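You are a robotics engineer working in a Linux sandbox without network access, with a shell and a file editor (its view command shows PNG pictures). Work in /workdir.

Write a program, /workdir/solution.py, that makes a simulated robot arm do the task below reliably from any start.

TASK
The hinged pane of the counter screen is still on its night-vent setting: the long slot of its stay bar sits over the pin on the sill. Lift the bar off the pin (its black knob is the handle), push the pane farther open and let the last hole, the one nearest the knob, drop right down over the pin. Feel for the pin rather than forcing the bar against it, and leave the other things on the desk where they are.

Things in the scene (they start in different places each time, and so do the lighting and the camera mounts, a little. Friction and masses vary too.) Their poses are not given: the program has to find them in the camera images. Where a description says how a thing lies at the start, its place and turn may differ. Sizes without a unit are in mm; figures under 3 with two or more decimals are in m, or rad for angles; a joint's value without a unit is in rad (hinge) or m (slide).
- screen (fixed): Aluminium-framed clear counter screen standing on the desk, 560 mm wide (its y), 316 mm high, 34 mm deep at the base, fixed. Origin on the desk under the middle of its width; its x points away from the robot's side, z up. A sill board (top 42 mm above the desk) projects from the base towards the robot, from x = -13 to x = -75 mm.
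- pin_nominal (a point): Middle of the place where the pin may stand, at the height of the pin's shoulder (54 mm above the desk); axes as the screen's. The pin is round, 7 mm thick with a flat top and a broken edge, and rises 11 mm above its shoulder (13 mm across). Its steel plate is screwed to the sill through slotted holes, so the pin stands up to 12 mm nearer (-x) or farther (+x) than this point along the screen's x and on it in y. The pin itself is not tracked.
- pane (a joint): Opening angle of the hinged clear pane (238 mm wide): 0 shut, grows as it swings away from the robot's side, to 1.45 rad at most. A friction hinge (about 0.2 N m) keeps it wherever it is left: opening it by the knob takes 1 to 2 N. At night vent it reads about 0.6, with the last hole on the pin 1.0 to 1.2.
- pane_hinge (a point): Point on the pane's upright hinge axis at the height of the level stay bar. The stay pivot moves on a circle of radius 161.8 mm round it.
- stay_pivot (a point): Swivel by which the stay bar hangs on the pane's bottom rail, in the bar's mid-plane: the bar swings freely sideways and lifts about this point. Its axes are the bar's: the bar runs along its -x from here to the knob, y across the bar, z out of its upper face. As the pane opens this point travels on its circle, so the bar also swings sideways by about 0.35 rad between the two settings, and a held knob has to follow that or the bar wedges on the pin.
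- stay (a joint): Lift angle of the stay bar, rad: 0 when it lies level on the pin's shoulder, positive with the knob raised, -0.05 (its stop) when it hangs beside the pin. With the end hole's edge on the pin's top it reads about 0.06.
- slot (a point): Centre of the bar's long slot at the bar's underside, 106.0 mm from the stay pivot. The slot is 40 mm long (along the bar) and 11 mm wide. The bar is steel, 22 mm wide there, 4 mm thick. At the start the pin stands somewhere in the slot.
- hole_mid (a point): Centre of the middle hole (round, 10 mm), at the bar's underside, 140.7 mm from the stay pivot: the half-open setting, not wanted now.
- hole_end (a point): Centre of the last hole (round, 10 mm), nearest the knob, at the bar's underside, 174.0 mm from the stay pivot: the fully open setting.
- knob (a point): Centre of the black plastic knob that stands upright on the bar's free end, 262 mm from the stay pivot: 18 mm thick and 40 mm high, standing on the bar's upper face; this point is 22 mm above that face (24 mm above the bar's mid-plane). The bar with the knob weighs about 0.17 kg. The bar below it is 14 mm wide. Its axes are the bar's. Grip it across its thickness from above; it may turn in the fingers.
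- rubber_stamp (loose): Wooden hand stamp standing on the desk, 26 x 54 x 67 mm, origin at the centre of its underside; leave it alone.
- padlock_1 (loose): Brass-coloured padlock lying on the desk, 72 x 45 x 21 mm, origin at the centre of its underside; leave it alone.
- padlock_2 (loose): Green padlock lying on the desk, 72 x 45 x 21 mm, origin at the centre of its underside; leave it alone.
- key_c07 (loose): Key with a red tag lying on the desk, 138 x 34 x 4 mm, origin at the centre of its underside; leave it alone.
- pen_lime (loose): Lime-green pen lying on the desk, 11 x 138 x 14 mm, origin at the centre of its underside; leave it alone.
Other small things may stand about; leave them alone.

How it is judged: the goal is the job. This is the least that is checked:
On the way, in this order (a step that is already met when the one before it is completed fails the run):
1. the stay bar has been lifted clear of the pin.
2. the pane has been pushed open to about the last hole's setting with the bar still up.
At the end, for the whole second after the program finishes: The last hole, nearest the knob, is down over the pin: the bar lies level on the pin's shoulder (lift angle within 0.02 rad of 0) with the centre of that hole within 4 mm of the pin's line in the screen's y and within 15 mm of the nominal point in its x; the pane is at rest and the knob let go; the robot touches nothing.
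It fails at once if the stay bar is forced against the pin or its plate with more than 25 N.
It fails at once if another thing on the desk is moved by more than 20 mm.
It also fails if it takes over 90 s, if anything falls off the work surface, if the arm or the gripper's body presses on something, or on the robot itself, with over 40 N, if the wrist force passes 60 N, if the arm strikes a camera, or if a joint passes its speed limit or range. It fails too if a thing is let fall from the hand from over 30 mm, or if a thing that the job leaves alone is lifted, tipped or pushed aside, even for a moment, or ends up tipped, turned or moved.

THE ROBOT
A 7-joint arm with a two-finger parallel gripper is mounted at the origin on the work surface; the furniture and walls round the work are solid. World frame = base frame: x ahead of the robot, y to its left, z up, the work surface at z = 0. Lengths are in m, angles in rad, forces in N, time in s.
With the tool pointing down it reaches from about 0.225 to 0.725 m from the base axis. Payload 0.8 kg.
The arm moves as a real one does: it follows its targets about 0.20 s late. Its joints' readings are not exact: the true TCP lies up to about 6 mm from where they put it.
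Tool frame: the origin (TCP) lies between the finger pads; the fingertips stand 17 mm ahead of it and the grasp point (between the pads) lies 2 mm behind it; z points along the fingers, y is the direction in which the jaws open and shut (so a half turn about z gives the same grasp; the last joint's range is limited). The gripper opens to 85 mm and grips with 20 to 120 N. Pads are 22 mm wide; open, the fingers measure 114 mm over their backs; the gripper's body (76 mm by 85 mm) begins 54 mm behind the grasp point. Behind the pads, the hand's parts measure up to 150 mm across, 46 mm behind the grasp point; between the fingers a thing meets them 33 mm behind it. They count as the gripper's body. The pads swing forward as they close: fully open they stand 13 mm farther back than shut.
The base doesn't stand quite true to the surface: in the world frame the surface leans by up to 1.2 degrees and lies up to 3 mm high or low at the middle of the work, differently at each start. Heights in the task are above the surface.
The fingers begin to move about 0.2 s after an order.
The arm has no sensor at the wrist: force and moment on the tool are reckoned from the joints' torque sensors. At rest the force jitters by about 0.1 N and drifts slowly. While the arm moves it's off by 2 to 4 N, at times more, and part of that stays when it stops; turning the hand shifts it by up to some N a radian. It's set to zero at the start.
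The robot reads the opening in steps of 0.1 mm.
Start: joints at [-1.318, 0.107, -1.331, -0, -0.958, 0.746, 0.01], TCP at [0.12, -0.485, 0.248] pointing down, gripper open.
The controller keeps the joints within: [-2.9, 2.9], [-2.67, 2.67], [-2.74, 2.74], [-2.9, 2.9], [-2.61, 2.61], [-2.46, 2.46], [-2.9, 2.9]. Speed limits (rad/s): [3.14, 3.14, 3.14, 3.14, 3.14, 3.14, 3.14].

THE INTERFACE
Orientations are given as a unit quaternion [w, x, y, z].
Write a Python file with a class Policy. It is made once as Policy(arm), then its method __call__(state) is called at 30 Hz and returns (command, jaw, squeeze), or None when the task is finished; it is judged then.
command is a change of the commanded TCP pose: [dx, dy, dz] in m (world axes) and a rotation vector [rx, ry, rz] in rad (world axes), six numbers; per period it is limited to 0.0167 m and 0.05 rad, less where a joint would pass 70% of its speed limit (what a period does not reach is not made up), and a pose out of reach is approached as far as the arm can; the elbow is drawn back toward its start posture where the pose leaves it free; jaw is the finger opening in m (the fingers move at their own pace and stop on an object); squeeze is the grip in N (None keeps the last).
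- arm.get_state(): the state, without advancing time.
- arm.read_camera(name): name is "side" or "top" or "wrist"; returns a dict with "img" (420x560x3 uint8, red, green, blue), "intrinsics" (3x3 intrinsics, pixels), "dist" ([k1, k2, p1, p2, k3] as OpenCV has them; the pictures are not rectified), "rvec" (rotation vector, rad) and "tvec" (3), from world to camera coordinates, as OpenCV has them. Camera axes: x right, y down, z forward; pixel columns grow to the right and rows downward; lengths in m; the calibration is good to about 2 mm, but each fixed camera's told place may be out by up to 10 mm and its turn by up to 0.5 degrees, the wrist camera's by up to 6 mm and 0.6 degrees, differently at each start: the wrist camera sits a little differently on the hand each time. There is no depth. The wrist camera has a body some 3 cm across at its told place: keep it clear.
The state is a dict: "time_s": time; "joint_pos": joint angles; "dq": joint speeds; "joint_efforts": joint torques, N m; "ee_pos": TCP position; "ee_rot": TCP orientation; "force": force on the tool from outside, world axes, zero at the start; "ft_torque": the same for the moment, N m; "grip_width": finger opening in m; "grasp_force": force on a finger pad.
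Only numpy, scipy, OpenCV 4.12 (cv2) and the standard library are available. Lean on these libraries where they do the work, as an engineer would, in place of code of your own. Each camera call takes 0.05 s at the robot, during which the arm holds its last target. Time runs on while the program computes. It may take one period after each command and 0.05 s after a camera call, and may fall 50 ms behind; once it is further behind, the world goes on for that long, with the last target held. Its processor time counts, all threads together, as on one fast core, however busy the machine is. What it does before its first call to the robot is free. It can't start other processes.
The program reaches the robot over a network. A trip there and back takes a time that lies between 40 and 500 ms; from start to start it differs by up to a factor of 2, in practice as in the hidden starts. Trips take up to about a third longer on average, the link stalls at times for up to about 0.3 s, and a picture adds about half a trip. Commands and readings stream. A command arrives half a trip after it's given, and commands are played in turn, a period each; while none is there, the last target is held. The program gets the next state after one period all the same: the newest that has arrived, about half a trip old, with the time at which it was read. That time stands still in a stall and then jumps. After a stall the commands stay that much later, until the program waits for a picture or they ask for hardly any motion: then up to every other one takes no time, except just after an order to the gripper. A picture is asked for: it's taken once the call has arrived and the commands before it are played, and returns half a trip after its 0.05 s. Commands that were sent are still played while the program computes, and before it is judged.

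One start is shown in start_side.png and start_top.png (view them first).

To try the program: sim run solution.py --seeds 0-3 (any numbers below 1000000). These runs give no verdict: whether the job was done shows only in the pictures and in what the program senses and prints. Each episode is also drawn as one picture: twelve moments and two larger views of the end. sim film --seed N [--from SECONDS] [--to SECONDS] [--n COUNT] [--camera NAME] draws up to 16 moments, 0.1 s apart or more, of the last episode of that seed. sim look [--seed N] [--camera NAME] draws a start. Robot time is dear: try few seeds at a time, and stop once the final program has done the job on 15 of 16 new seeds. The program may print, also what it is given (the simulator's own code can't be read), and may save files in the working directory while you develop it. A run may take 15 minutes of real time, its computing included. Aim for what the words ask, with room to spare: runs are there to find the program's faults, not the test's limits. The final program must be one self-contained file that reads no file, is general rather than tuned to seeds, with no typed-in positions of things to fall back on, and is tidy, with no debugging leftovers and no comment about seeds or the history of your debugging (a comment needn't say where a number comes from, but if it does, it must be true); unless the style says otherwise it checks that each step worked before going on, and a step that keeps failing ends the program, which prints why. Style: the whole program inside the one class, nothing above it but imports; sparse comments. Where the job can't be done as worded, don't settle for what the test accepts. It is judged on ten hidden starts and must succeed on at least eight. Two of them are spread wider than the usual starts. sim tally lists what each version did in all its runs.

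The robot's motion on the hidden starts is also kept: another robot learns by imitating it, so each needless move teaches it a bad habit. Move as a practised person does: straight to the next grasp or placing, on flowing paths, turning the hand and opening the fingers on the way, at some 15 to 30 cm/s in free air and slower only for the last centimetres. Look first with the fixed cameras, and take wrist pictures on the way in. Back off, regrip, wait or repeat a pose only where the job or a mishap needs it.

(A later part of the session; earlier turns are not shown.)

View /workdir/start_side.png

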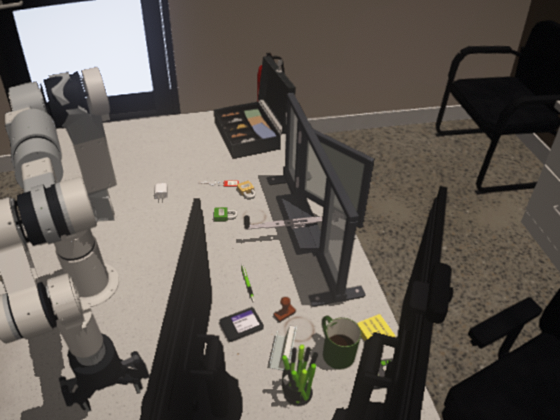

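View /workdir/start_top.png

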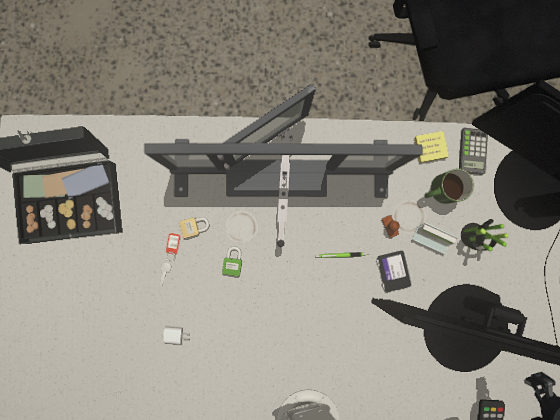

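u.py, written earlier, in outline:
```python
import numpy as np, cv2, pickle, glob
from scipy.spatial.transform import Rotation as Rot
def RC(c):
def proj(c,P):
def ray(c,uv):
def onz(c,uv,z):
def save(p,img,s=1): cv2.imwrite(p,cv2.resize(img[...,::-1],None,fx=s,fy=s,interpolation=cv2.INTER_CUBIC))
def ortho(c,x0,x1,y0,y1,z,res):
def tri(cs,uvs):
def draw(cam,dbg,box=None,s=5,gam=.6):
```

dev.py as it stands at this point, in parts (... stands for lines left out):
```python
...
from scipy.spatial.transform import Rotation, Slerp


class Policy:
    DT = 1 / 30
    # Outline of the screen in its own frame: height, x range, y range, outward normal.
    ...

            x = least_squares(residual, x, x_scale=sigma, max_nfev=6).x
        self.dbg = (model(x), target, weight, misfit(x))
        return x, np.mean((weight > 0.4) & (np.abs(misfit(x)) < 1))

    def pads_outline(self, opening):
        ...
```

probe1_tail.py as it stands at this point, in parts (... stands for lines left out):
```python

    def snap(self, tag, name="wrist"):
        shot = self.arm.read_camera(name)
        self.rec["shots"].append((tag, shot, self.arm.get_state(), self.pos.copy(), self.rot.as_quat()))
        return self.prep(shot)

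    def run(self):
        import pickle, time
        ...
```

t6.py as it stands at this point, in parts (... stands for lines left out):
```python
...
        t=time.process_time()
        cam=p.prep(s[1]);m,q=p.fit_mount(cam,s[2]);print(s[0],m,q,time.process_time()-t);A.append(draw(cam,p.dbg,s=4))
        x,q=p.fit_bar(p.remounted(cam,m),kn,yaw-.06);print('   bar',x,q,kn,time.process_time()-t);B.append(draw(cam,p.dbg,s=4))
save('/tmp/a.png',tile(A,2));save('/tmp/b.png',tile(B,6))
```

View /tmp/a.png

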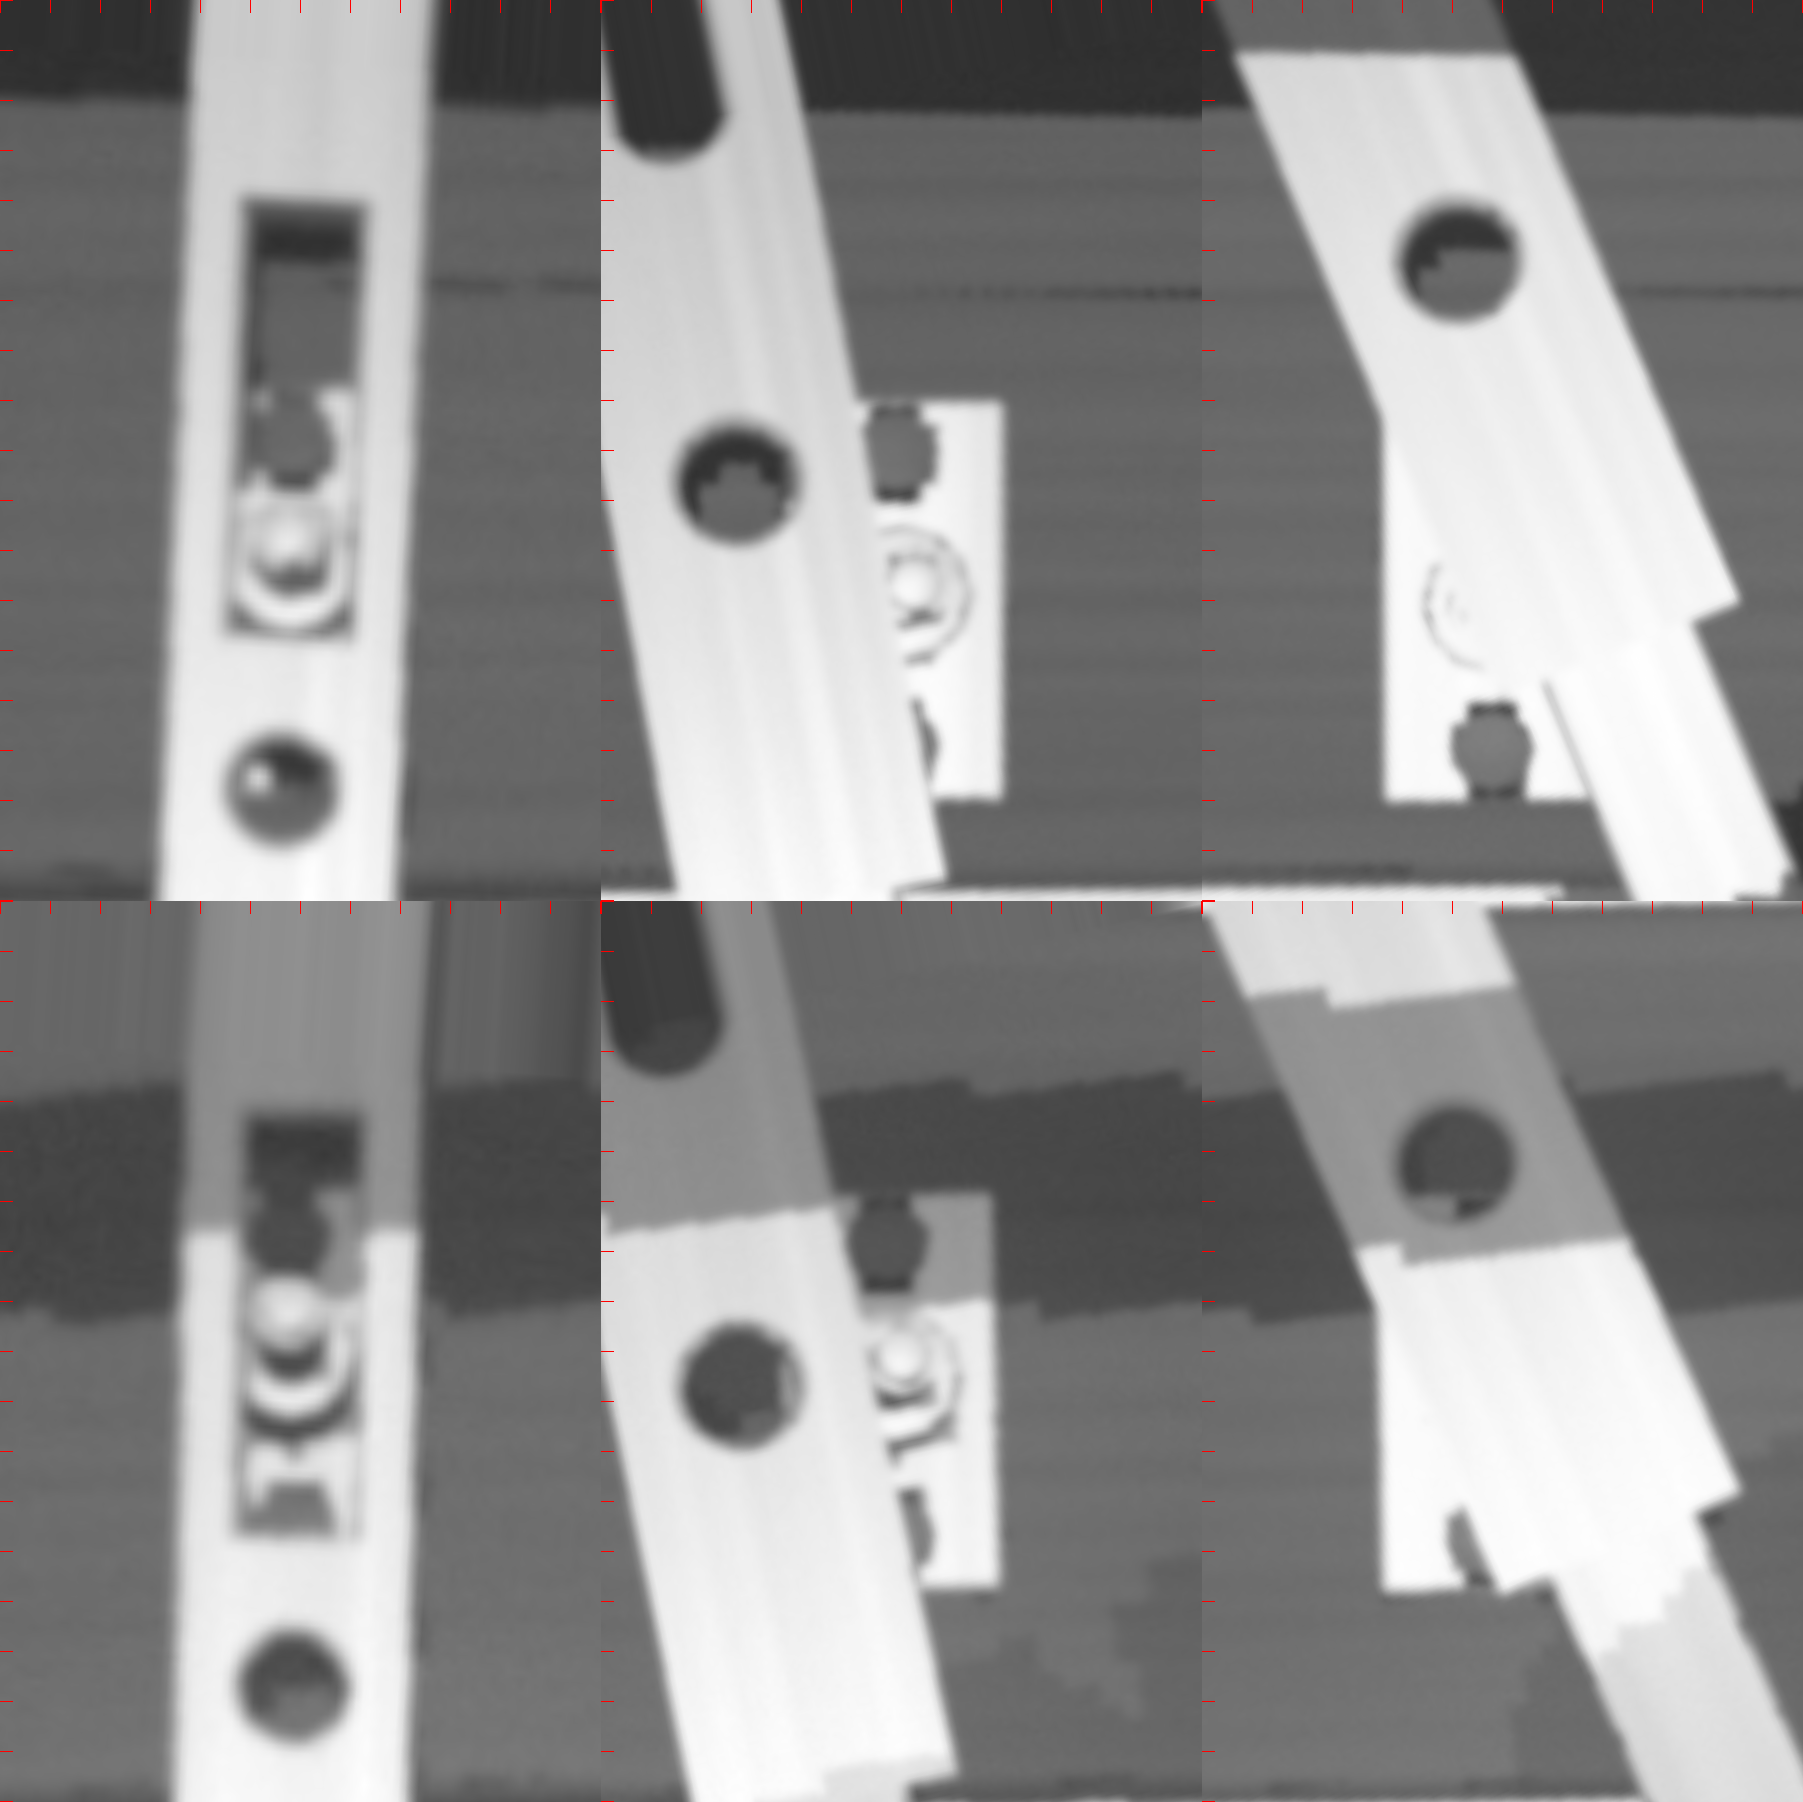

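```bash
cd /workdir; cat > solution.py <<'E'
import cv2
import numpy as np
from scipy.interpolate import BPoly
from scipy.optimize import least_squares
from scipy.spatial.transform import Rotation, Slerp


class Policy:
    """Moves the stay bar of the counter screen from its slot to its last hole."""

    class Failed(Exception):
        pass

    DT = 1 / 30

    # The mechanism, m. The bar's frame has its origin at the knob's foot and x towards the pivot.
    CRANK = 0.1618
    BAR = 0.262
    HOLE = 0.174
    SLOT = 0.106
    THICKNESS = 0.004
    PIN_RISE = 0.011
    SHOULDER_RISE = 0.009
    HINGE_X = -0.005
    KNOB_X = -0.19

    # Outline of sill, feet and base in the screen's frame: height, x range, y range, outward normal.
    SCREEN = [
        (0.042, -0.075, -0.075, -0.105, 0.130, -1, 0),
        (0.042, -0.072, -0.022, 0.135, 0.135, 0, 1),
        (0.042, -0.072, -0.022, -0.110, -0.110, 0, -1),
        (0.006, -0.072, -0.022, 0.269, 0.269, 0, 1),
        (0.006, -0.072, -0.022, 0.235, 0.235, 0, -1),
        (0.006, -0.072, -0.022, -0.235, -0.235, 0, 1),
        (0.006, -0.072, -0.022, -0.269, -0.269, 0, -1),
        (0.006, -0.075, -0.075, 0.237, 0.267, -1, 0),
        (0.006, -0.075, -0.075, -0.267, -0.237, -1, 0),
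        (0.030, -0.017, -0.017, 0.145, 0.225, -1, 0),
        (0.030, -0.017, -0.017, -0.225, -0.120, -1, 0),
    ]

    # Curve controls that swing the hand in close to the base, clear of the desk's monitor.
    SWING = [(0.14, -0.28, 0.42), (0.20, 0.03, 0.42)]
    LEAN = -0.28  # the hand leans back so that its camera sees along the bar
    VIEW_JAW = 0.06
    CLEAR_JAW = 0.034

    # Feeling downwards: speed, the most the target may lead the arm, force taken as a touch.
    CREEP = 0.003
    LEAD = 0.0016
    TOUCH = 3.0
    MARGIN = 0.0018

    def __init__(self, arm):
        self.arm = arm
        self.jaw = self.VIEW_JAW
        self.recent = []
        self.script = self.job()

    def __call__(self, state):
        self.state = state
        self.recent = self.recent[-14:] + [state["force"][2]]
        try:
            return next(self.script, None)
        except self.Failed as why:
            print("Stopped:", why)
            return None

    # The job

    def job(self):
        self.sync()
        knob = self.survey()
        pin = yield from self.take_knob(knob)
        yield from self.lift_and_push(pin)
        yield from self.seat(pin)
        yield from self.let_go()
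        print("Done: the last hole is down over the pin.")

    def survey(self):
        for _ in range(3):
            cam = self.picture("top")
            match, self.screen_xy, self.screen_yaw = self.find_screen(cam)
            expected = self.screen_xy + self.KNOB_X * self.heading(self.screen_yaw)
            contrast, knob = self.find_knob(cam, expected, (0.035, 0.03))
            if match > 0.2 and contrast > 0.4:
                return knob
        raise self.Failed("the top camera does not show the screen and its knob")

    def take_knob(self, knob):
        """Grips the knob and returns the pin's rough place."""
        yaw = self.screen_yaw - 0.06
        via = self.SWING
        for ahead in (0.02, 0.035, 0.01):
            self.jaw = self.VIEW_JAW
            view = np.r_[knob + ahead * self.heading(yaw), 0.175]
            yield from self.glide([*via, view], self.hand(yaw), 0.28, 0.7)
            yield from self.wait(0.3)
            cam = self.picture("wrist")
            self.sync()
            self.mount, pads_match = self.fit_mount(cam)
            cam = self.remounted(cam, self.mount)
            bar, bar_match = self.fit_lying_bar(cam, knob, yaw)
            if pads_match < 0.6 or bar_match < 0.55:
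                trouble, via = "the wrist camera does not show the fingers and the bar clearly", []
                print("Looking again:", trouble)
                continue

            self.jaw = self.CLEAR_JAW
            grasp = bar[:3] + [0, 0, 0.024]
            yield from self.glide([grasp + [0, 0, 0.04], grasp], self.hand(bar[3]), 0.16, 0.5)
            yield from self.wait(0.15)
            self.jaw = 0.0
            yield from self.wait(2.5, lambda: self.state["grasp_force"] > 15)
            if self.state["grasp_force"] > 15 and 0.0155 < self.state["grip_width"] < 0.02:
                self.sync()
                self.anchor(bar, 0.0, self.locate_hinge(bar, bar[:2] - knob))
                return self.find_pin_in_slot(cam, bar)

            trouble, via = "the fingers did not close on the knob", [grasp + [0, 0, 0.06]]
            print("Trying again:", trouble)
            self.jaw = self.VIEW_JAW
            yield from self.wait(0.4)
        raise self.Failed(trouble)

    def lift_and_push(self, pin):
        """Up until the bar is clear, then ahead until the last hole is abreast of the pin."""
        up = self.joints + [0, 0, 0.18]
        yield from self.carry([up, up, up, self.beside(pin)], 0.12, 0.45)

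    def seat(self, pin):
        """Finds the pin beside the bar, swings the hole over it and feels it down to the shoulder."""
        top = self.PIN_RISE * self.BAR / self.HOLE
        ring = [0.0025 * self.heading(a) for a in np.arange(6) * np.pi / 3]
        for attempt in range(3):
            if attempt:
                print("Looking again:", trouble)
                yield from self.carry([self.joints + [0, 0, 0.03], self.beside(pin, 0.02 * attempt)], 0.06)
            yield from self.wait(0.3)
            seen = self.measure_pin(self.picture("wrist"), pin)
            if seen is None:
                trouble = "the wrist camera does not show the last hole and the pin's plate"
                continue
            pin = seen

            for offset in [np.zeros(2)] + (ring if attempt else []):
                aim = pin + offset
                above = self.over(aim, top + 0.007)
                yield from self.carry([above, above, self.over(aim, top + self.MARGIN - self.LEAD)], 0.05, 0.6)
                if (yield from self.feel(aim, top + self.MARGIN, top - self.MARGIN)) is None:
                    break
                yield from self.carry([self.over(aim, top + 0.005)], 0.03, 0.2)
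            else:
                trouble = "the bar meets the pin's top and the hole does not drop over it"
                continue

            yield from self.carry([self.over(aim, 0.0005)], 0.025)
            rest = yield from self.feel(aim, 0.0005 + self.LEAD, -0.004)
            if rest is not None and rest < 0.004:
                yield self.hold(self.over(aim, rest + 0.0003))
                return
            trouble = "the bar did not come to rest on the pin's shoulder"
            yield from self.carry([self.over(aim, top + 0.005)], 0.03)
        raise self.Failed(trouble)

    def feel(self, aim, highest, lowest):
        """Creeps down between two knob heights; returns the height of a touch, None without one."""
        free, pressed = np.median(self.recent), 0
        for _ in range(round(6 / self.DT)):
            height = self.BAR * np.sin(self.joints[2])
            reached = height + self.state["ee_pos"][2] - self.pos[2]
            if reached > highest:
                free = np.median(self.recent)
            pressed = pressed + 1 if self.state["force"][2] - free > self.TOUCH else 0
            if pressed >= 3:
                break
            if reached < lowest and not pressed:
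                return None
            floor = min(min(reached, highest) - self.LEAD, height)
            yield self.hold(self.over(aim, max(height - self.CREEP * self.DT, floor)))
        return reached

    def let_go(self):
        self.jaw = 0.045
        yield from self.wait(3.0, lambda: self.state["grip_width"] > 0.022)
        if self.state["grip_width"] <= 0.022:
            raise self.Failed("the fingers do not open")
        yield from self.glide([self.pos + self.rot.apply([0, 0, -0.07])], self.rot, 0.18, 0.4)
        yield from self.wait(0.2)

    # The mechanism; its joints are the crank's heading, the bar's heading and the bar's lift

    @staticmethod
    def heading(a):
        return np.array([np.cos(a), np.sin(a)])

    @staticmethod
    def turn(a):
        return np.array([[np.cos(a), -np.sin(a)], [np.sin(a), np.cos(a)]])

    def locate_hinge(self, bar, shift):
        origin, axes = self.screen_xy + shift, self.turn(self.screen_yaw)
        x, y = (bar[:2] + self.BAR * self.heading(bar[3]) - origin) @ axes
        return origin + axes @ [self.HINGE_X, y + np.sqrt(self.CRANK ** 2 - (x - self.HINGE_X) ** 2)]

    def anchor(self, bar, lift, hinge):
        """Ties the mechanism to a measured pose of the bar, and the hand to the bar."""
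        turned = Rotation.from_euler("ZY", [bar[3], lift])
        pivot = bar[:3] + turned.apply([self.BAR, 0, 0])
        crank = np.arctan2(*(pivot[:2] - hinge[:2])[::-1])
        self.hinge = pivot - np.r_[self.CRANK * self.heading(crank), 0]
        self.joints = np.array([crank, bar[3], lift])
        pos, rot = self.tool_pose()
        self.grip = turned.inv().apply(pos - bar[:3]), turned.inv() * rot

    def bar_pose(self, joints):
        turned = Rotation.from_euler("ZY", joints[1:])
        pivot = self.hinge + np.r_[self.CRANK * self.heading(joints[0]), 0]
        return pivot - turned.apply([self.BAR, 0, 0]), turned

    def over(self, point, height):
        """Joints that put the last hole above a point, with the knob raised by the given height."""
        lift = np.arcsin(height / self.BAR)
        reach = self.HOLE * np.cos(lift) + self.THICKNESS * np.sin(lift)
        gap = point - self.hinge[:2]
        span = np.linalg.norm(gap)
        crank = np.arctan2(*gap[::-1]) + np.arccos((self.CRANK ** 2 + span ** 2 - reach ** 2) / (2 * self.CRANK * span))
        along = self.CRANK * self.heading(crank) - gap
        return np.array([crank, np.arctan2(*along[::-1]), lift])

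    def beside(self, pin, farther=0.0):
        return self.over(pin, 0.026) - [0, 0.135 + farther, 0]

    # Motion

    def tool_pose(self):
        return np.array(self.state["ee_pos"]), Rotation.from_quat(self.state["ee_rot"], scalar_first=True)

    def sync(self):
        self.pos, self.rot = self.tool_pose()

    def hand(self, yaw):
        return Rotation.from_euler("ZYX", [yaw, self.LEAN, np.pi])

    def step(self, pos, rot):
        command = np.r_[pos - self.pos, (rot * self.rot.inv()).as_rotvec()]
        self.pos, self.rot = pos, rot
        return command, self.jaw, 20.0

    def wait(self, seconds, until=lambda: False):
        for _ in range(round(seconds / self.DT)):
            if until():
                return
            yield self.step(self.pos, self.rot)

    def hold(self, joints):
        self.joints = joints
        foot, turned = self.bar_pose(joints)
        return self.step(foot + turned.apply(self.grip[0]), turned * self.grip[1])

    def trace(self, controls, scale, speed, ramp, force_limit):
        """Point and share of the way, each period, along a Bezier curve run at steady speed between ramps."""
        curve = BPoly(np.array(controls)[:, None], [0, 1])
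        u = np.linspace(0, 1, 200)
        way = np.r_[0, np.cumsum(np.linalg.norm(np.diff(curve(u), axis=0) * scale, axis=1) + 1e-12)]
        pace = np.convolve(np.ones(round(way[-1] / speed / self.DT) + 1), np.hanning(round(ramp / self.DT) + 2)[1:-1])
        before = np.array(self.state["force"])
        for share in np.minimum(np.cumsum(pace) / pace.sum(), 1):
            if np.linalg.norm(self.state["force"] - before) > force_limit:
                raise self.Failed("the hand met something on its way")
            yield curve(np.interp(share * way[-1], way, u)), share

    def glide(self, points, rot, speed, ramp):
        turning = Slerp([0, 1], Rotation.concatenate([self.rot, rot]))
        for pos, share in self.trace([self.pos, *points], 1, speed, ramp, 30):
            yield self.step(pos, turning(share))

    def carry(self, points, speed, ramp=0.4):
        for joints, _ in self.trace([self.joints, *points], [self.CRANK, self.BAR, self.BAR], speed, ramp, 18):
            yield self.hold(joints)

    # Pictures

    def picture(self, name):
        shot = self.arm.read_camera(name)
        self.state = self.arm.get_state()
        K = np.asarray(shot["intrinsics"], float)
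        R = cv2.Rodrigues(np.asarray(shot["rvec"], float))[0]
        grey = cv2.cvtColor(shot["img"], cv2.COLOR_RGB2GRAY).astype(np.float32)
        grey = cv2.undistort(grey, K, np.asarray(shot["dist"], float))
        return dict(log=np.log(grey + 8), K=K, R=R, C=-R.T @ np.ravel(shot["tvec"]))

    @staticmethod
    def remounted(cam, change):
        return dict(cam, C=cam["C"] + change[:3] @ cam["R"], R=cv2.Rodrigues(change[3:])[0] @ cam["R"])

    @staticmethod
    def project(cam, points):
        q = (points - cam["C"]) @ (cam["K"] @ cam["R"]).T
        return q[..., :2] / q[..., 2:]

    @staticmethod
    def sample(image, uv):
        uv = uv.astype(np.float32)
        return cv2.remap(image, uv[..., 0], uv[..., 1], cv2.INTER_LINEAR, borderMode=cv2.BORDER_REPLICATE)

    def plan_view(self, cam, centre, yaw, z, half, res):
        """Log brightness on a level plane; rows run along the heading, columns to its left."""
        n = np.round(np.array(half) / res).astype(int)
        ex, ey = np.vstack([self.turn(yaw), [0, 0]]).T * res
        corner = np.r_[centre, z] - n[0] * ex - n[1] * ey
        H = cam["K"] @ cam["R"] @ np.c_[ey, ex, corner - cam["C"]]
        return cv2.warpPerspective(cam["log"], H, (2 * n[1] + 1, 2 * n[0] + 1),
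                                   flags=cv2.INTER_LINEAR | cv2.WARP_INVERSE_MAP, borderMode=cv2.BORDER_REPLICATE)

    def match_screen(self, cam, centre, yaws, span, res):
        n = np.round(np.array(span) / res).astype(int)
        pad = np.round(np.array([0.09, 0.29]) / res).astype(int)
        gap = max(1, round(0.003 / res))
        best = (-np.inf,)
        for yaw in yaws:
            views = {z: self.plan_view(cam, centre, yaw, z, (n + pad) * res, res) for z in {e[0] for e in self.SCREEN}}
            score = total = 0
            for z, x0, x1, y0, y1, nx, ny in self.SCREEN:
                r0, r1 = pad[0] + np.round(np.array([x0, x1]) / res).astype(int)
                c0, c1 = pad[1] + np.round(np.array([y0, y1]) / res).astype(int)
                outer, inner = (views[z][r0 + k * nx:r1 + k * nx + 2 * n[0] + 1,
                                         c0 + k * ny:c1 + k * ny + 2 * n[1] + 1] for k in (gap, -gap))
                edge = cv2.blur(np.clip(outer - inner, -0.5, 0.5), (c1 - c0 + 1, r1 - r0 + 1), anchor=(0, 0))
                weight = np.sqrt(x1 - x0 + y1 - y0)
                score, total = score + weight * edge[:2 * n[0] + 1, :2 * n[1] + 1], total + weight
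            at = np.unravel_index(score.argmax(), score.shape)
            if score[at] / total > best[0]:
                best = score[at] / total, centre + self.turn(yaw) @ ((at - n) * res), yaw
        return best

    def find_screen(self, cam):
        _, xy, yaw = self.match_screen(cam, np.array([0.6, 0.0]), np.arange(-0.6, 0.61, 0.025), (0.25, 0.35), 0.004)
        return self.match_screen(cam, xy, yaw + np.arange(-0.024, 0.025, 0.004), (0.01, 0.01), 0.001)

    def find_knob(self, cam, centre, span):
        view = self.plan_view(cam, centre, self.screen_yaw, 0.088, np.array(span) + 0.016, 0.001)
        radius = np.hypot(*np.mgrid[-16:17, -16:17])
        disc, ring = radius < 8, (radius > 11) & (radius < 16)
        score = cv2.matchTemplate(view, (ring / ring.sum() - disc / disc.sum()).astype(np.float32), cv2.TM_CCORR)
        at = np.array(np.unravel_index(score.argmax(), score.shape))
        return score.max(), centre + self.turn(self.screen_yaw) @ ((at - np.array(score.shape) // 2) * 0.001)

    def find_pin_in_slot(self, cam, bar):
        """The pin and its shoulder are the bright stretch between the plate's dark screws."""
        along = self.heading(bar[3])
        slot = bar[:2] + (self.BAR - self.SLOT) * along
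        view = self.plan_view(cam, slot, bar[3], bar[2], (0.0185, 0.009), 0.0005)
        bright = view[:, 14:23].mean(1) - view[:, [0, 1, 2, -3, -2, -1]].mean(1) + 0.55
        x = np.linspace(-0.0185, 0.0185, len(bright))
        places = np.arange(-0.0165, 0.0166, 0.0005)
        score = (np.abs(x - places[:, None] + 0.0035) < 0.0095) @ bright
        return slot + places[score.argmax()] * along

    # Edge models: short segments, given in mm, with the brighter side on their left

    @staticmethod
    def line(a, b, count):
        p = np.linspace(a, b, count + 1) * 1e-3
        return np.stack([p[:-1], p[1:]], axis=1)

    @staticmethod
    def arc(centre, radius, start, stop, count):
        a = np.radians(np.linspace(start, stop, count + 1))
        p = (centre + radius * np.c_[np.cos(a), np.sin(a), 0 * a]) * 1e-3
        return np.stack([p[:-1], p[1:]], axis=1)

    @staticmethod
    def placed(points, pose, lift=0.0):
        R = cv2.Rodrigues(np.array([0, 0, pose[3]]))[0] @ cv2.Rodrigues(np.array([0, lift, 0.0]))[0]
        return points @ R.T + pose[:3]

    @staticmethod
    def normals(ends):
        t = ends[:, 1] - ends[:, 0]
        return ends.mean(1), np.c_[t[:, 1], -t[:, 0]] / np.linalg.norm(t, axis=1)[:, None]

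    def fit_edges(self, cam, model, guesses, sigma, search):
        """Fits model(x), in pixels, to the picture's edges; returns x and the share of segments that match."""
        soft = cv2.GaussianBlur(cam["log"], (5, 5), 1.0)
        shifts = np.mgrid[-search:search + 1:1.5, -search:search + 1:1.5].reshape(2, -1).T
        best = -np.inf
        for guess in guesses:
            mid, n = self.normals(model(guess))
            left, right = (self.sample(soft, (mid + k * n)[:, None] + shifts) for k in (2, -2))
            score = np.clip(np.nan_to_num(left - right), -0.4, 0.4).mean(0)
            if score.max() > best:
                best, prior, target = score.max(), guess, mid + shifts[score.argmax()]
        x = least_squares(lambda x: np.r_[(model(x).mean(1) - target).ravel() / 3, (x - prior) / sigma],
                          prior, x_scale=sigma, max_nfev=4).x

        grey = cv2.GaussianBlur(np.exp(cam["log"]), (3, 3), 0.5)
        for reach in (4.0, 2.5, 1.5):
            mid, n = self.normals(model(x))
            offsets = np.arange(-reach, reach + 0.01, 0.125)
            across = mid[:, None] + offsets[:, None] * n[:, None]
            left, right = (self.sample(grey, across + k * n[:, None]) for k in (1, -1))
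            at = np.nan_to_num(left - right).argmax(1)
            strength = np.nan_to_num(np.log(left / right))[np.arange(len(at)), at]
            weight = np.clip(strength / 0.25, 0, 1) * (np.abs(offsets[at]) < reach)
            target = mid + offsets[at, None] * n

            def misfit(x):
                return ((model(x).mean(1) - target) * n).sum(1)

            def residual(x):
                e = misfit(x) * 4 / reach
                return np.r_[weight * e / (1 + e * e) ** 0.25, (x - prior) / sigma]

            x = least_squares(residual, x, x_scale=sigma, max_nfev=6).x
        return x, np.mean((weight > 0.4) & (np.abs(misfit(x)) < 1))

    def fit_mount(self, cam):
        """Correction to the wrist camera's told pose, from where it sees the finger pads."""
        y, tip = self.state["grip_width"] * 500, 12.0
        pad = np.concatenate([
            self.line((11, y + 2, tip - 30), (11, y + 2, tip - 3), 8),
            self.line((11, y + 2, tip), (11, y + 0.5, tip), 3),
            self.line((9, y, tip), (-8, y, tip), 8),
            self.line((-11, y + 0.6, tip - 5), (-11, y + 0.6, tip - 27), 10)])
        pos, rot = self.tool_pose()
        pads = np.concatenate([pad[:, ::-1], pad * [1, -1, 1]]) @ rot.as_matrix().T + pos
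        return self.fit_edges(cam, lambda x: self.project(self.remounted(cam, x), pads),
                              [np.array([0, 0, z, 0, 0, 0]) for z in (-0.004, 0.0, 0.004)],
                              np.repeat([0.004, 0.005], 3), 30)

    def fit_lying_bar(self, cam, knob, yaw):
        outline = np.concatenate([
            self.arc((0, 0, 0), 6.5, 50, -50, 6),
            self.arc((0, 0, 40), 8, 260, 100, 14),
            self.arc((121.3, 0, 0), 5, 360, 0, 16),
            self.line((125, -11, 0), (175, -11, 0), 12),
            self.line((175, 11, 0), (125, 11, 0), 12)])
        _, knob = self.find_knob(cam, knob, (0.03, 0.024))
        guesses = [np.r_[knob, z, yaw + a] for z in np.arange(0.046, 0.071, 0.006) for a in np.arange(-0.12, 0.121, 0.02)]
        return self.fit_edges(cam, lambda x: self.project(cam, self.placed(outline, x)),
                              guesses, np.array([0.02, 0.02, 0.006, 0.05]), 9)

    def measure_pin(self, cam, pin):
        """Measures the held bar and the pin's plate in one picture; returns the pin's place, None if unsure."""
        cam = self.remounted(cam, self.mount)
        pos, rot = self.tool_pose()
        turned = rot * self.grip[1].inv()
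        yaw, lift, _ = turned.as_euler("ZYX")
        held = np.r_[pos - turned.apply(self.grip[0]), yaw]
        outline = np.concatenate([
            self.arc((88, 0, 0), 5, 300, 60, 20),
            self.arc((121.3, 0, 0), 5, 250, 110, 8),
            self.line((58, -11, 0), (115, -11, 0), 12),
            self.line((115, 11, 0), (58, 11, 0), 12)])
        bar, bar_match = self.fit_edges(cam, lambda x: self.project(cam, self.placed(outline, x, lift)),
                                        [held + [0, 0, 0, a] for a in (-0.04, 0, 0.04)],
                                        np.array([0.01, 0.01, 0.003, 0.03]), 21)

        corners = np.array([[20, -11.3, 0], [140, -11.3, 0], [140, 11.3, 0], [20, 11.3, 0]]) * 1e-3
        hidden = np.zeros(cam["log"].shape, np.uint8)
        cv2.fillConvexPoly(hidden, self.project(cam, self.placed(corners, bar, lift)).round().astype(np.int32), 1)
        rest = dict(cam, log=np.where(hidden, np.nan, cam["log"]).astype(np.float32))
        outline = np.concatenate([
            self.line((-19, -11, 0), (19, -11, 0), 16),
            self.line((20, -10, 0), (20, -4, 0), 6),
            self.line((-20, -4, 0), (-20, -10, 0), 6),
            *(self.arc((x, 0, 1), 4, a + 40, a - 40, 4) for x in (-15, 15) for a in (90, 270))])
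        drop = self.THICKNESS + self.SHOULDER_RISE
        z = self.placed(np.array([self.HOLE, 0, 0]) * 0 + [self.BAR, 0, 0], bar, lift)[2] - drop
        plate, plate_match = self.fit_edges(rest, lambda x: self.project(cam, self.placed(outline, x)),
                                            [np.r_[pin, z, self.screen_yaw]], np.array([0.02, 0.02, 0.002, 0.03]), 45)
        if bar_match < 0.55 or plate_match < 0.55:
            return None
        hole = self.placed(np.array([self.BAR - self.HOLE, 0, 0]), bar, lift)
        seen = np.arcsin((hole[2] - plate[2] - drop) / self.HOLE)
        self.anchor(bar, lift, self.hinge)
        return plate[:2]
E
cat > mkdev.py <<'E'
import sys
s=open('solution.py').read().replace('class Policy:','class Base:')
s=s.replace("        return x, np.mean((weight","        self.dbg.append((cam,(model(x), target, weight, misfit(x)),x,np.mean((weight > 0.4) & (np.abs(misfit(x)) < 1))))\n        return x, np.mean((weight")
s=s.replace("        shot = self.arm.read_camera(name)\n        self.state = self.arm.get_state()\n","        shot = self.arm.read_camera(name)\n        self.state = self.arm.get_state()\n        self.rec['shots'].append((name,shot,self.state,dict((k,v) for k,v in self.__dict__.items() if k in ('pos','rot','grip','hinge','joints','mount','screen_xy','screen_yaw'))))\n")
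s+='''

import pickle,time
class Policy(Base):
    def __init__(self,arm):
        self.dbg=[];self.rec=dict(shots=[],log=[],ev=[]);self.tag=''
        super().__init__(arm)
    def __call__(self,st):
        c=super().__call__(st)
        self.rec['log'].append((st,self.pos.copy(),getattr(self,'joints',None),self.tag))
        if c is None:
            self.rec['fits']=[(d[2],d[3]) for d in self.dbg]
            pickle.dump(self.rec,open('d/r_%d.pkl'%(time.time()*1000),'wb'))
            for d in self.dbg: print('fit',d[2].round(4),round(d[3],2))
        return c
    def feel(self,aim,hi,lo):
        self.tag='feel';t=self.state['time_s']
        r=yield from super().feel(aim,hi,lo)
        self.tag='';print('feel %.2f-%.2f'%(t,self.state['time_s']),r);self.rec['ev'].append(('feel',r));return r
    def measure_pin(self,cam,pin):
        self.rec['shots'][-1][3]['pin']=pin
        r=super().measure_pin(cam,pin)
        print('pin rough',pin,'seen',r,'t',self.state['time_s']);self.rec['ev'].append(('pin',r))
        return r if r is None else r+BIAS
'''
s+='BIAS=np.array(%s)\n'%(sys.argv[1] if len(sys.argv)>1 else '[0.,0.]')
open('dev.py','w').write(s)
E
python3 mkdev.py; sim run dev.py --seeds 5-6
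```

```text
seed 5: ran (18.89 s, 0.19 s of it while the program computed)
  peaks (forces smoothed over 0.04 s; joint_speed as a share of its limit): {'wrist_N': 10.13, 'joint_speed': 0.47}
  printed:
    pin rough [0.57132085 0.11453001] seen [0.57092685 0.11336632] t 9.9833
    feel 11.45-13.12 None
    feel 14.02-15.35 0.00016668436717542923
    Done: the last hole is down over the pin.
    fit [-0.0027  0.0029  0.001  -0.0031 -0.0027  0.0014] 0.97
    fit [ 0.4246  0.1338  0.054  -0.1305] 0.93
    fit [0.4801 0.1358 0.0823 0.0113] 0.81
    fit [ 0.5709  0.1134  0.04   -0.0499] 0.86
seed 6: ran (18.76 s, 0.12 s of it while the program computed)
  peaks (forces smoothed over 0.04 s; joint_speed as a share of its limit): {'wrist_N': 9.61, 'joint_speed': 0.44}
  printed:
    pin rough [0.59750577 0.04968735] seen [0.59886905 0.05101609] t 9.9083
    feel 11.38-13.10 None
    feel 14.01-15.18 2.6727233057438626e-05
    Done: the last hole is down over the pin.
    fit [-0.0028 -0.0027  0.0062 -0.005  -0.005  -0.0063] 0.95
    fit [ 0.4345  0.0619  0.0567 -0.075 ] 0.95
    fit [0.5038 0.0549 0.0838 0.1694] 0.83
    fit [ 0.5989  0.051   0.0423 -0.0289] 0.89
seed 5 drawn, picture: /workdir/pics/film_13_5.png
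seed 6 drawn, picture: /workdir/pics/film_13_6.png
2 run
```

View /workdir/pics/film_13_5.png

```bash
cd /workdir; cat > replay.py <<'E'
from u import *
import sys,importlib,dev
class Arm:
    def read_camera(s,n): return s.shot
    def get_state(s): return s.st
def replay(f):
    r=pickle.load(open(f,'rb'));arm=Arm();p=dev.Policy(arm);out={}
    for name,shot,st,ctx in r['shots']:
        arm.shot,arm.st=shot,st;p.__dict__.update(ctx);p.rec['shots']=[];cam=p.picture(name)
        if name=='top':
            m,xy,yaw=p.find_screen(cam);p.screen_yaw=yaw;c,knob=p.find_knob(cam,xy+p.KNOB_X*p.heading(yaw),(.035,.03));out['top']=(m,c,xy,yaw,knob)
        elif 'grip' not in ctx:
            p.mount,q=p.fit_mount(cam);cam=p.remounted(cam,p.mount);bar,q2=p.fit_lying_bar(cam,knob,yaw-.06);out['bar']=bar;out['rough']=p.find_pin_in_slot(cam,bar)
        elif 'pin' in ctx and 'seen' not in out:
            out['seen']=dev.Base.measure_pin(p,cam,ctx['pin']);out['ctx']=ctx;out['st']=st
    return r,p,out
if __name__=='__main__':
    A=[];B=[]
    for f in sorted(glob.glob('d/r_*'))[int(sys.argv[1]):][:8]:
        r,p,o=replay(f);d=p.dbg
        A.append(draw(d[1][0],d[1][1],s=3))
        e=np.concatenate([d[2][1][0],d[3][1][0]]);B.append(draw(d[2][0],[np.concatenate([a,b]) for a,b in zip(d[2][1],d[3][1])],s=4,gam=.8))
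    save('/tmp/a.png',tile(A,8));save('/tmp/b.png',tile(B,4))
E
python3 replay.py 0; python3 -c "
from u import *
r=pickle.load(open(sorted(glob.glob('d/r_*'))[0],'rb'))
for s in r['shots']: print(s[2]['time_s'],(s[2]['ee_pos']-s[3]['pos'])*1e3,abs(s[2]['dq']).max())
for st,p,j,tag in r['log'][::4]:
    if j is not None: print(tag,'%.2f'%st['time_s'],((st['ee_pos']-p)*1e3).round(2),j,'h %.2f'%(262*np.sin(j[2])),st['force'].round(1),st['grip_width'])
"
```

View /tmp/b.png

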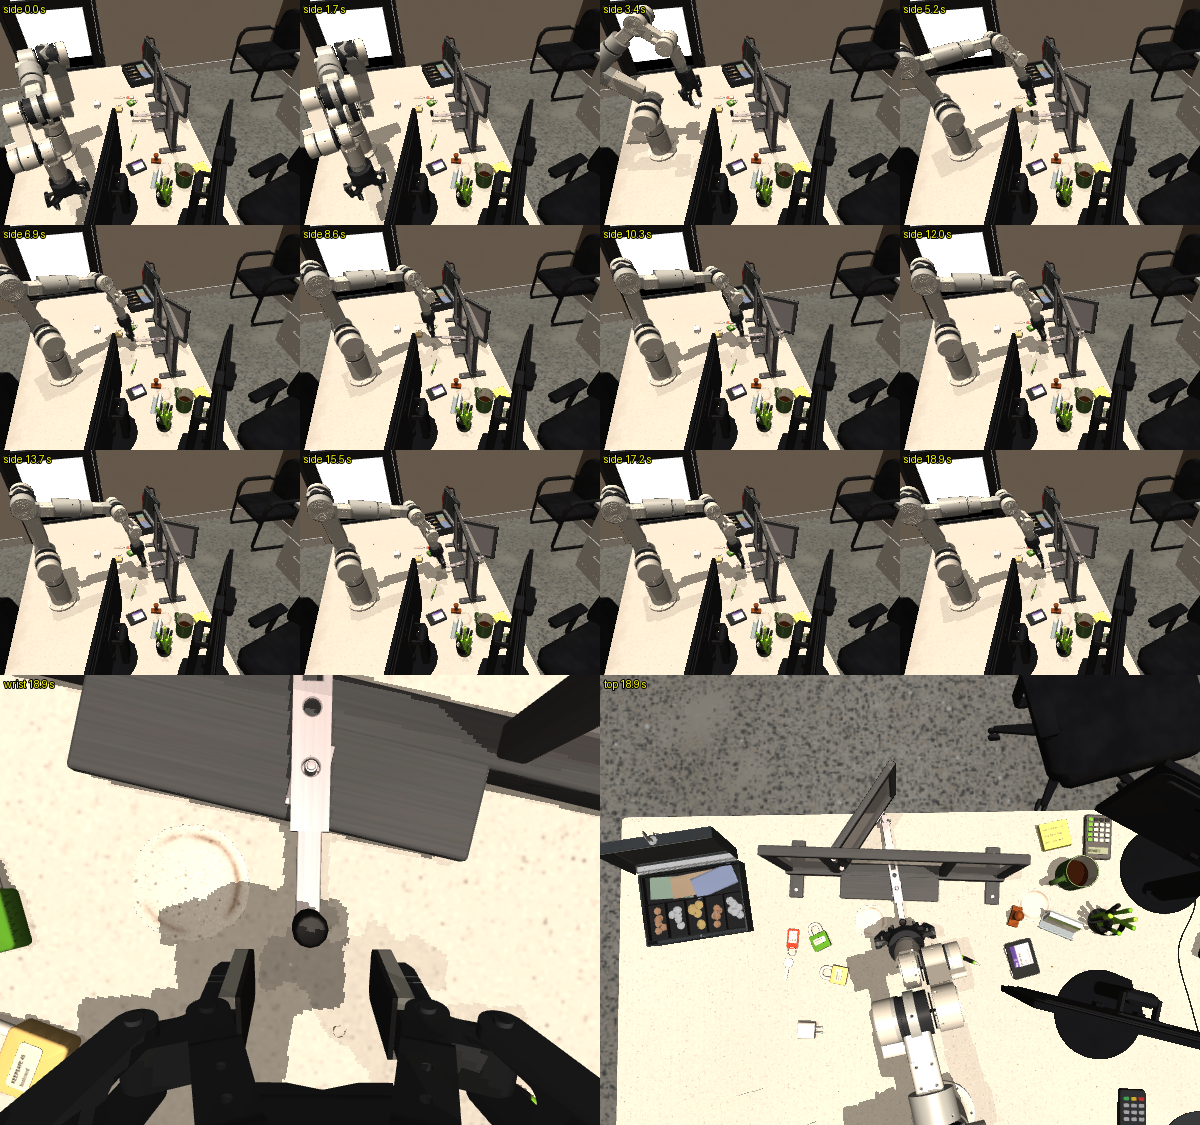

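```text
0.5 [ 0.0273  0.0993 -0.1196] 0.01102671733617266
5.2833 [ 0.4026 -5.3011  9.8478] 0.0035185633194223845
9.9833 [-0.358   0.1055 -0.3809] 0.001158152469884175
 7.43 [-0.    0.   -0.02] [-1.1586 -0.1305  0.0001] h 0.02 [-2.1 -3.6 -1. ] 0.01728
 7.57 [-0.19 -0.05 -2.01] [-1.1586 -0.1305  0.0075] h 1.98 [-2.2 -3.8 -0.9] 0.01728
 7.70 [ -1.27   0.1  -10.9 ] [-1.1585 -0.1305  0.0413] h 10.82 [-2.5 -3.9 -0.6] 0.01728
 7.82 [ -3.68   0.46 -25.48] [-1.1581 -0.1303  0.0975] h 25.50 [-2.7 -3.8 -0.5] 0.01728
 7.96 [ -8.7    1.15 -40.52] [-1.1456 -0.1259  0.1561] h 40.74 [-3.  -3.8 -0.3] 0.01728
 8.10 [-19.87   2.5  -41.98] [-1.0656 -0.0977  0.1614] h 42.09 [-2.6 -3.4  0.2] 0.01728
 8.22 [-29.72   2.89 -37.9 ] [-0.9833 -0.0686  0.1484] h 38.73 [-0.7 -3.9 -3.6] 0.01728
 8.36 [-39.     2.16 -26.35] [-0.9014 -0.0397  0.134 ] h 35.01 [-0.5 -3.3 -2.4] 0.01728
 8.50 [-46.03   0.39  -9.6 ] [-0.8197 -0.0109  0.1195] h 31.23 [-0.6 -2.1 -1.8] 0.01728
 8.63 [-48.21  -2.14   5.93] [-0.748   0.0144  0.1067] h 27.91 [-2.6 -2.2 -0.1] 0.01728
 8.77 [-42.94  -4.53  11.19] [-0.7123  0.027   0.1003] h 26.24 [-2.6 -2.9  0.2] 0.01728
 8.90 [-34.59  -5.31   9.68] [-0.7071  0.0288  0.0994] h 26.00 [-2.8 -4.3 -0.1] 0.01728
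 9.03 [-24.08  -4.56   7.53] [-0.7071  0.0288  0.0994] h 26.00 [-3.5 -3.6 -0.6] 0.01728
 9.16 [-15.29  -3.29   4.62] [-0.7071  0.0288  0.0994] h 26.00 [-2.3 -2.3  0.8] 0.01728
 10.05 [0.04 0.07 0.01] [-0.7332  0.0116  0.1002] h 26.22 [-1.7 -3.9  1. ] 0.01728
 10.18 [-0.01  1.16  0.07] [-0.7327  0.0159  0.0999] h 26.14 [-1.5 -3.9  0.9] 0.01728
 10.31 [-0.11  4.29  0.32] [-0.7313  0.0293  0.099 ] h 25.90 [-1.6 -4.1  0.9] 0.01728
 10.45 [-0.49  9.47  0.71] [-0.729   0.0507  0.0975] h 25.50 [-1.5 -3.9  0.8] 0.01728
 10.57 [-1.1  15.33  1.15] [-0.7263  0.0749  0.0957] h 25.04 [-1.6 -3.9  0.8] 0.01728
 10.72 [-1.8  21.09  1.62] [-0.7237  0.0991  0.0937] h 24.51 [-1.6 -4.1  0.9] 0.01728
 10.84 [-2.07 25.83  2.35] [-0.721   0.1232  0.091 ] h 23.82 [-2.2 -3.3  1.3] 0.01728
 10.98 [-2.25 28.6   3.33] [-0.7183  0.1462  0.0862] h 22.56 [-1.5 -3.2  1.1] 0.01728
 11.12 [-2.32 26.75  5.97] [-0.7162  0.1582  0.0741] h 19.40 [-0.6 -3.6 -0.2] 0.01728
 11.25 [-1.77 21.31  7.75] [-0.7155  0.1591  0.0656] h 17.19 [-0.2 -4.1 -0.3] 0.01728
 11.38 [-1.33 15.41  7.58] [-0.7154  0.1592  0.064 ] h 16.77 [-0.6 -3.3 -1.7] 0.01728
feel 11.52 [-0.78  9.44  6.86] [-0.7154  0.1592  0.064 ] h 16.76 [-1.1 -3.5 -1.6] 0.01728
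feel 11.65 [-0.24  3.81  5.55] [-0.7154  0.1592  0.064 ] h 16.76 [-1.2 -2.9 -0.6] 0.01728
feel 11.78 [-0.19  0.88  2.82] [-0.7154  0.1592  0.064 ] h 16.76 [-3.2 -3.7 -1.1] 0.01728
feel 11.92 [-0.38  0.14  0.94] [-0.7154  0.1592  0.0632] h 16.55 [-3.1 -3.9 -1.2] 0.01728
feel 12.05 [-0.22  0.03  0.62] [-0.7153  0.1593  0.0617] h 16.15 [-2.8 -3.6 -1.1] 0.01728
feel 12.18 [-0.06  0.05  0.79] [-0.7152  0.1593  0.0602] h 15.75 [-2.7 -3.8 -1.2] 0.01728
feel 12.32 [-0.02  0.04  1.08] [-0.7151  0.1594  0.0586] h 15.35 [-2.8 -3.8 -1.2] 0.01728
feel 12.44 [0.03 0.03 1.43] [-0.7151  0.1594  0.0571] h 14.95 [-2.7 -3.8 -1.2] 0.01728
feel 12.58 [0.06 0.06 1.6 ] [-0.715   0.1594  0.0557] h 14.58 [-3.  -3.9 -1.1] 0.01728
feel 12.72 [0.06 0.04 1.6 ] [-0.7149  0.1595  0.0544] h 14.24 [-3.  -4.  -0.9] 0.01728
feel 12.83 [0.04 0.05 1.6 ] [-0.7149  0.1595  0.0531] h 13.90 [-3.2 -3.9 -0.7] 0.01728
feel 12.98 [0.01 0.01 1.54] [-0.7148  0.1596  0.0516] h 13.50 [-2.9 -3.8 -0.7] 0.01728
 13.12 [0.01 0.06 1.46] [-0.7148  0.1596  0.0504] h 13.20 [-3.1 -4.1 -1.2] 0.01728
 13.24 [0.05 0.06 1.69] [-0.7148  0.1596  0.0482] h 12.63 [-3.  -4.2 -1.1] 0.01728
 13.38 [0.23 0.09 3.49] [-0.7147  0.1596  0.0396] h 10.39 [-2.8 -4.3 -1.4] 0.01728
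 13.50 [0.55 0.14 6.27] [-0.7147  0.1596  0.0277] h 7.25 [-2.9 -4.5 -1.5] 0.01728
 13.65 [0.82 0.18 9.  ] [-0.7146  0.1597  0.0156] h 4.08 [-2.8 -4.5 -1.6] 0.01728
 13.77 [ 1.05  0.06 11.3 ] [-0.7146  0.1597  0.0056] h 1.47 [-2.8 -4.6 -1.9] 0.01728
 13.91 [ 1.11  0.05 11.59] [-0.7146  0.1597  0.0021] h 0.54 [-2.6 -4.7 -1.3] 0.01728
feel 14.05 [0.95 0.1  9.67] [-0.7146  0.1597  0.0019] h 0.50 [-2.4 -5.1 -0.9] 0.01728
feel 14.18 [0.6  0.11 6.92] [-0.7146  0.1597  0.0019] h 0.50 [-2.6 -4.4 -1.1] 0.01728
feel 14.32 [0.22 0.06 3.9 ] [-0.7146  0.1597  0.0019] h 0.50 [-1.9 -4.5 -1.9] 0.01728
feel 14.45 [-0.02  0.    1.55] [-0.7146  0.1597  0.0015] h 0.40 [-2.5 -4.3 -2.3] 0.01728
feel 14.58 [-0.04 -0.    0.77] [-0.7146  0.1597  0.    ] h 0.00 [-2.5 -4.1 -2.1] 0.01728
feel 14.72 [-0.06 -0.01  0.75] [-0.7147  0.1596 -0.0015] h -0.40 [-2.8 -4.4 -1.8] 0.01728
feel 14.83 [-0.    0.01  1.15] [-0.7147  0.1596 -0.0031] h -0.80 [-3.2 -4.3 -1.1] 0.01728
feel 14.98 [0.02 0.01 1.5 ] [-0.7148  0.1596 -0.0046] h -1.20 [-3.4 -4.3 -0.9] 0.01728
feel 15.11 [ 0.06 -0.01  1.62] [-0.7148  0.1596 -0.005 ] h -1.32 [-3.9 -4.3 -0.1] 0.01728
feel 15.23 [0.05 0.01 1.6 ] [-0.7148  0.1596 -0.0053] h -1.39 [-4.7 -4.3  1.6] 0.01728
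 15.38 [-0.11 -0.01 -0.3 ] [-0.7146  0.1597  0.0018] h 0.47 [-5.9 -4.6  3.8] 0.01728
 15.52 [-0.08 -0.04 -0.38] [-0.7146  0.1597  0.0018] h 0.47 [-6.9 -4.7  5.8] 0.01728
 15.65 [-0.07 -0.02 -0.4 ] [-0.7146  0.1597  0.0018] h 0.47 [-7.1 -4.8  6.8] 0.01728
 15.78 [-0.09 -0.02 -0.43] [-0.7146  0.1597  0.0018] h 0.47 [-7.4 -4.9  7.3] 0.01728
 15.92 [-0.06 -0.02 -0.4 ] [-0.7146  0.1597  0.0018] h 0.47 [-7.7 -4.9  7.5] 0.01728
 16.04 [-0.08 -0.03 -0.31] [-0.7146  0.1597  0.0018] h 0.47 [-5.9 -4.5  3.8] 0.01728
 16.18 [-0.09  0.04 -2.04] [-0.7146  0.1597  0.0018] h 0.47 [-3.  -4.2 -1.8] 0.03432
 16.32 [  3.08   0.71 -10.14] [-0.7146  0.1597  0.0018] h 0.47 [-2.2 -3.9 -1.9] 0.045
 16.45 [  7.95   1.51 -29.02] [-0.7146  0.1597  0.0018] h 0.47 [-1.8 -4.  -2.1] 0.045
 16.58 [ 13.74   2.55 -49.36] [-0.7146  0.1597  0.0018] h 0.47 [-1.4 -4.  -2. ] 0.045
 16.71 [ 17.81   3.22 -63.97] [-0.7146  0.1597  0.0018] h 0.47 [-1.4 -3.8 -1.9] 0.045
 16.85 [ 17.63   3.07 -67.5 ] [-0.7146  0.1597  0.0018] h 0.47 [-1.8 -4.  -1.7] 0.045
 16.98 [ 14.81   2.46 -59.7 ] [-0.7146  0.1597  0.0018] h 0.47 [-1.6 -4.1 -1.7] 0.045
 17.11 [ 12.07   1.76 -43.17] [-0.7146  0.1597  0.0018] h 0.47 [-2.7 -4.1 -0.8] 0.045
```

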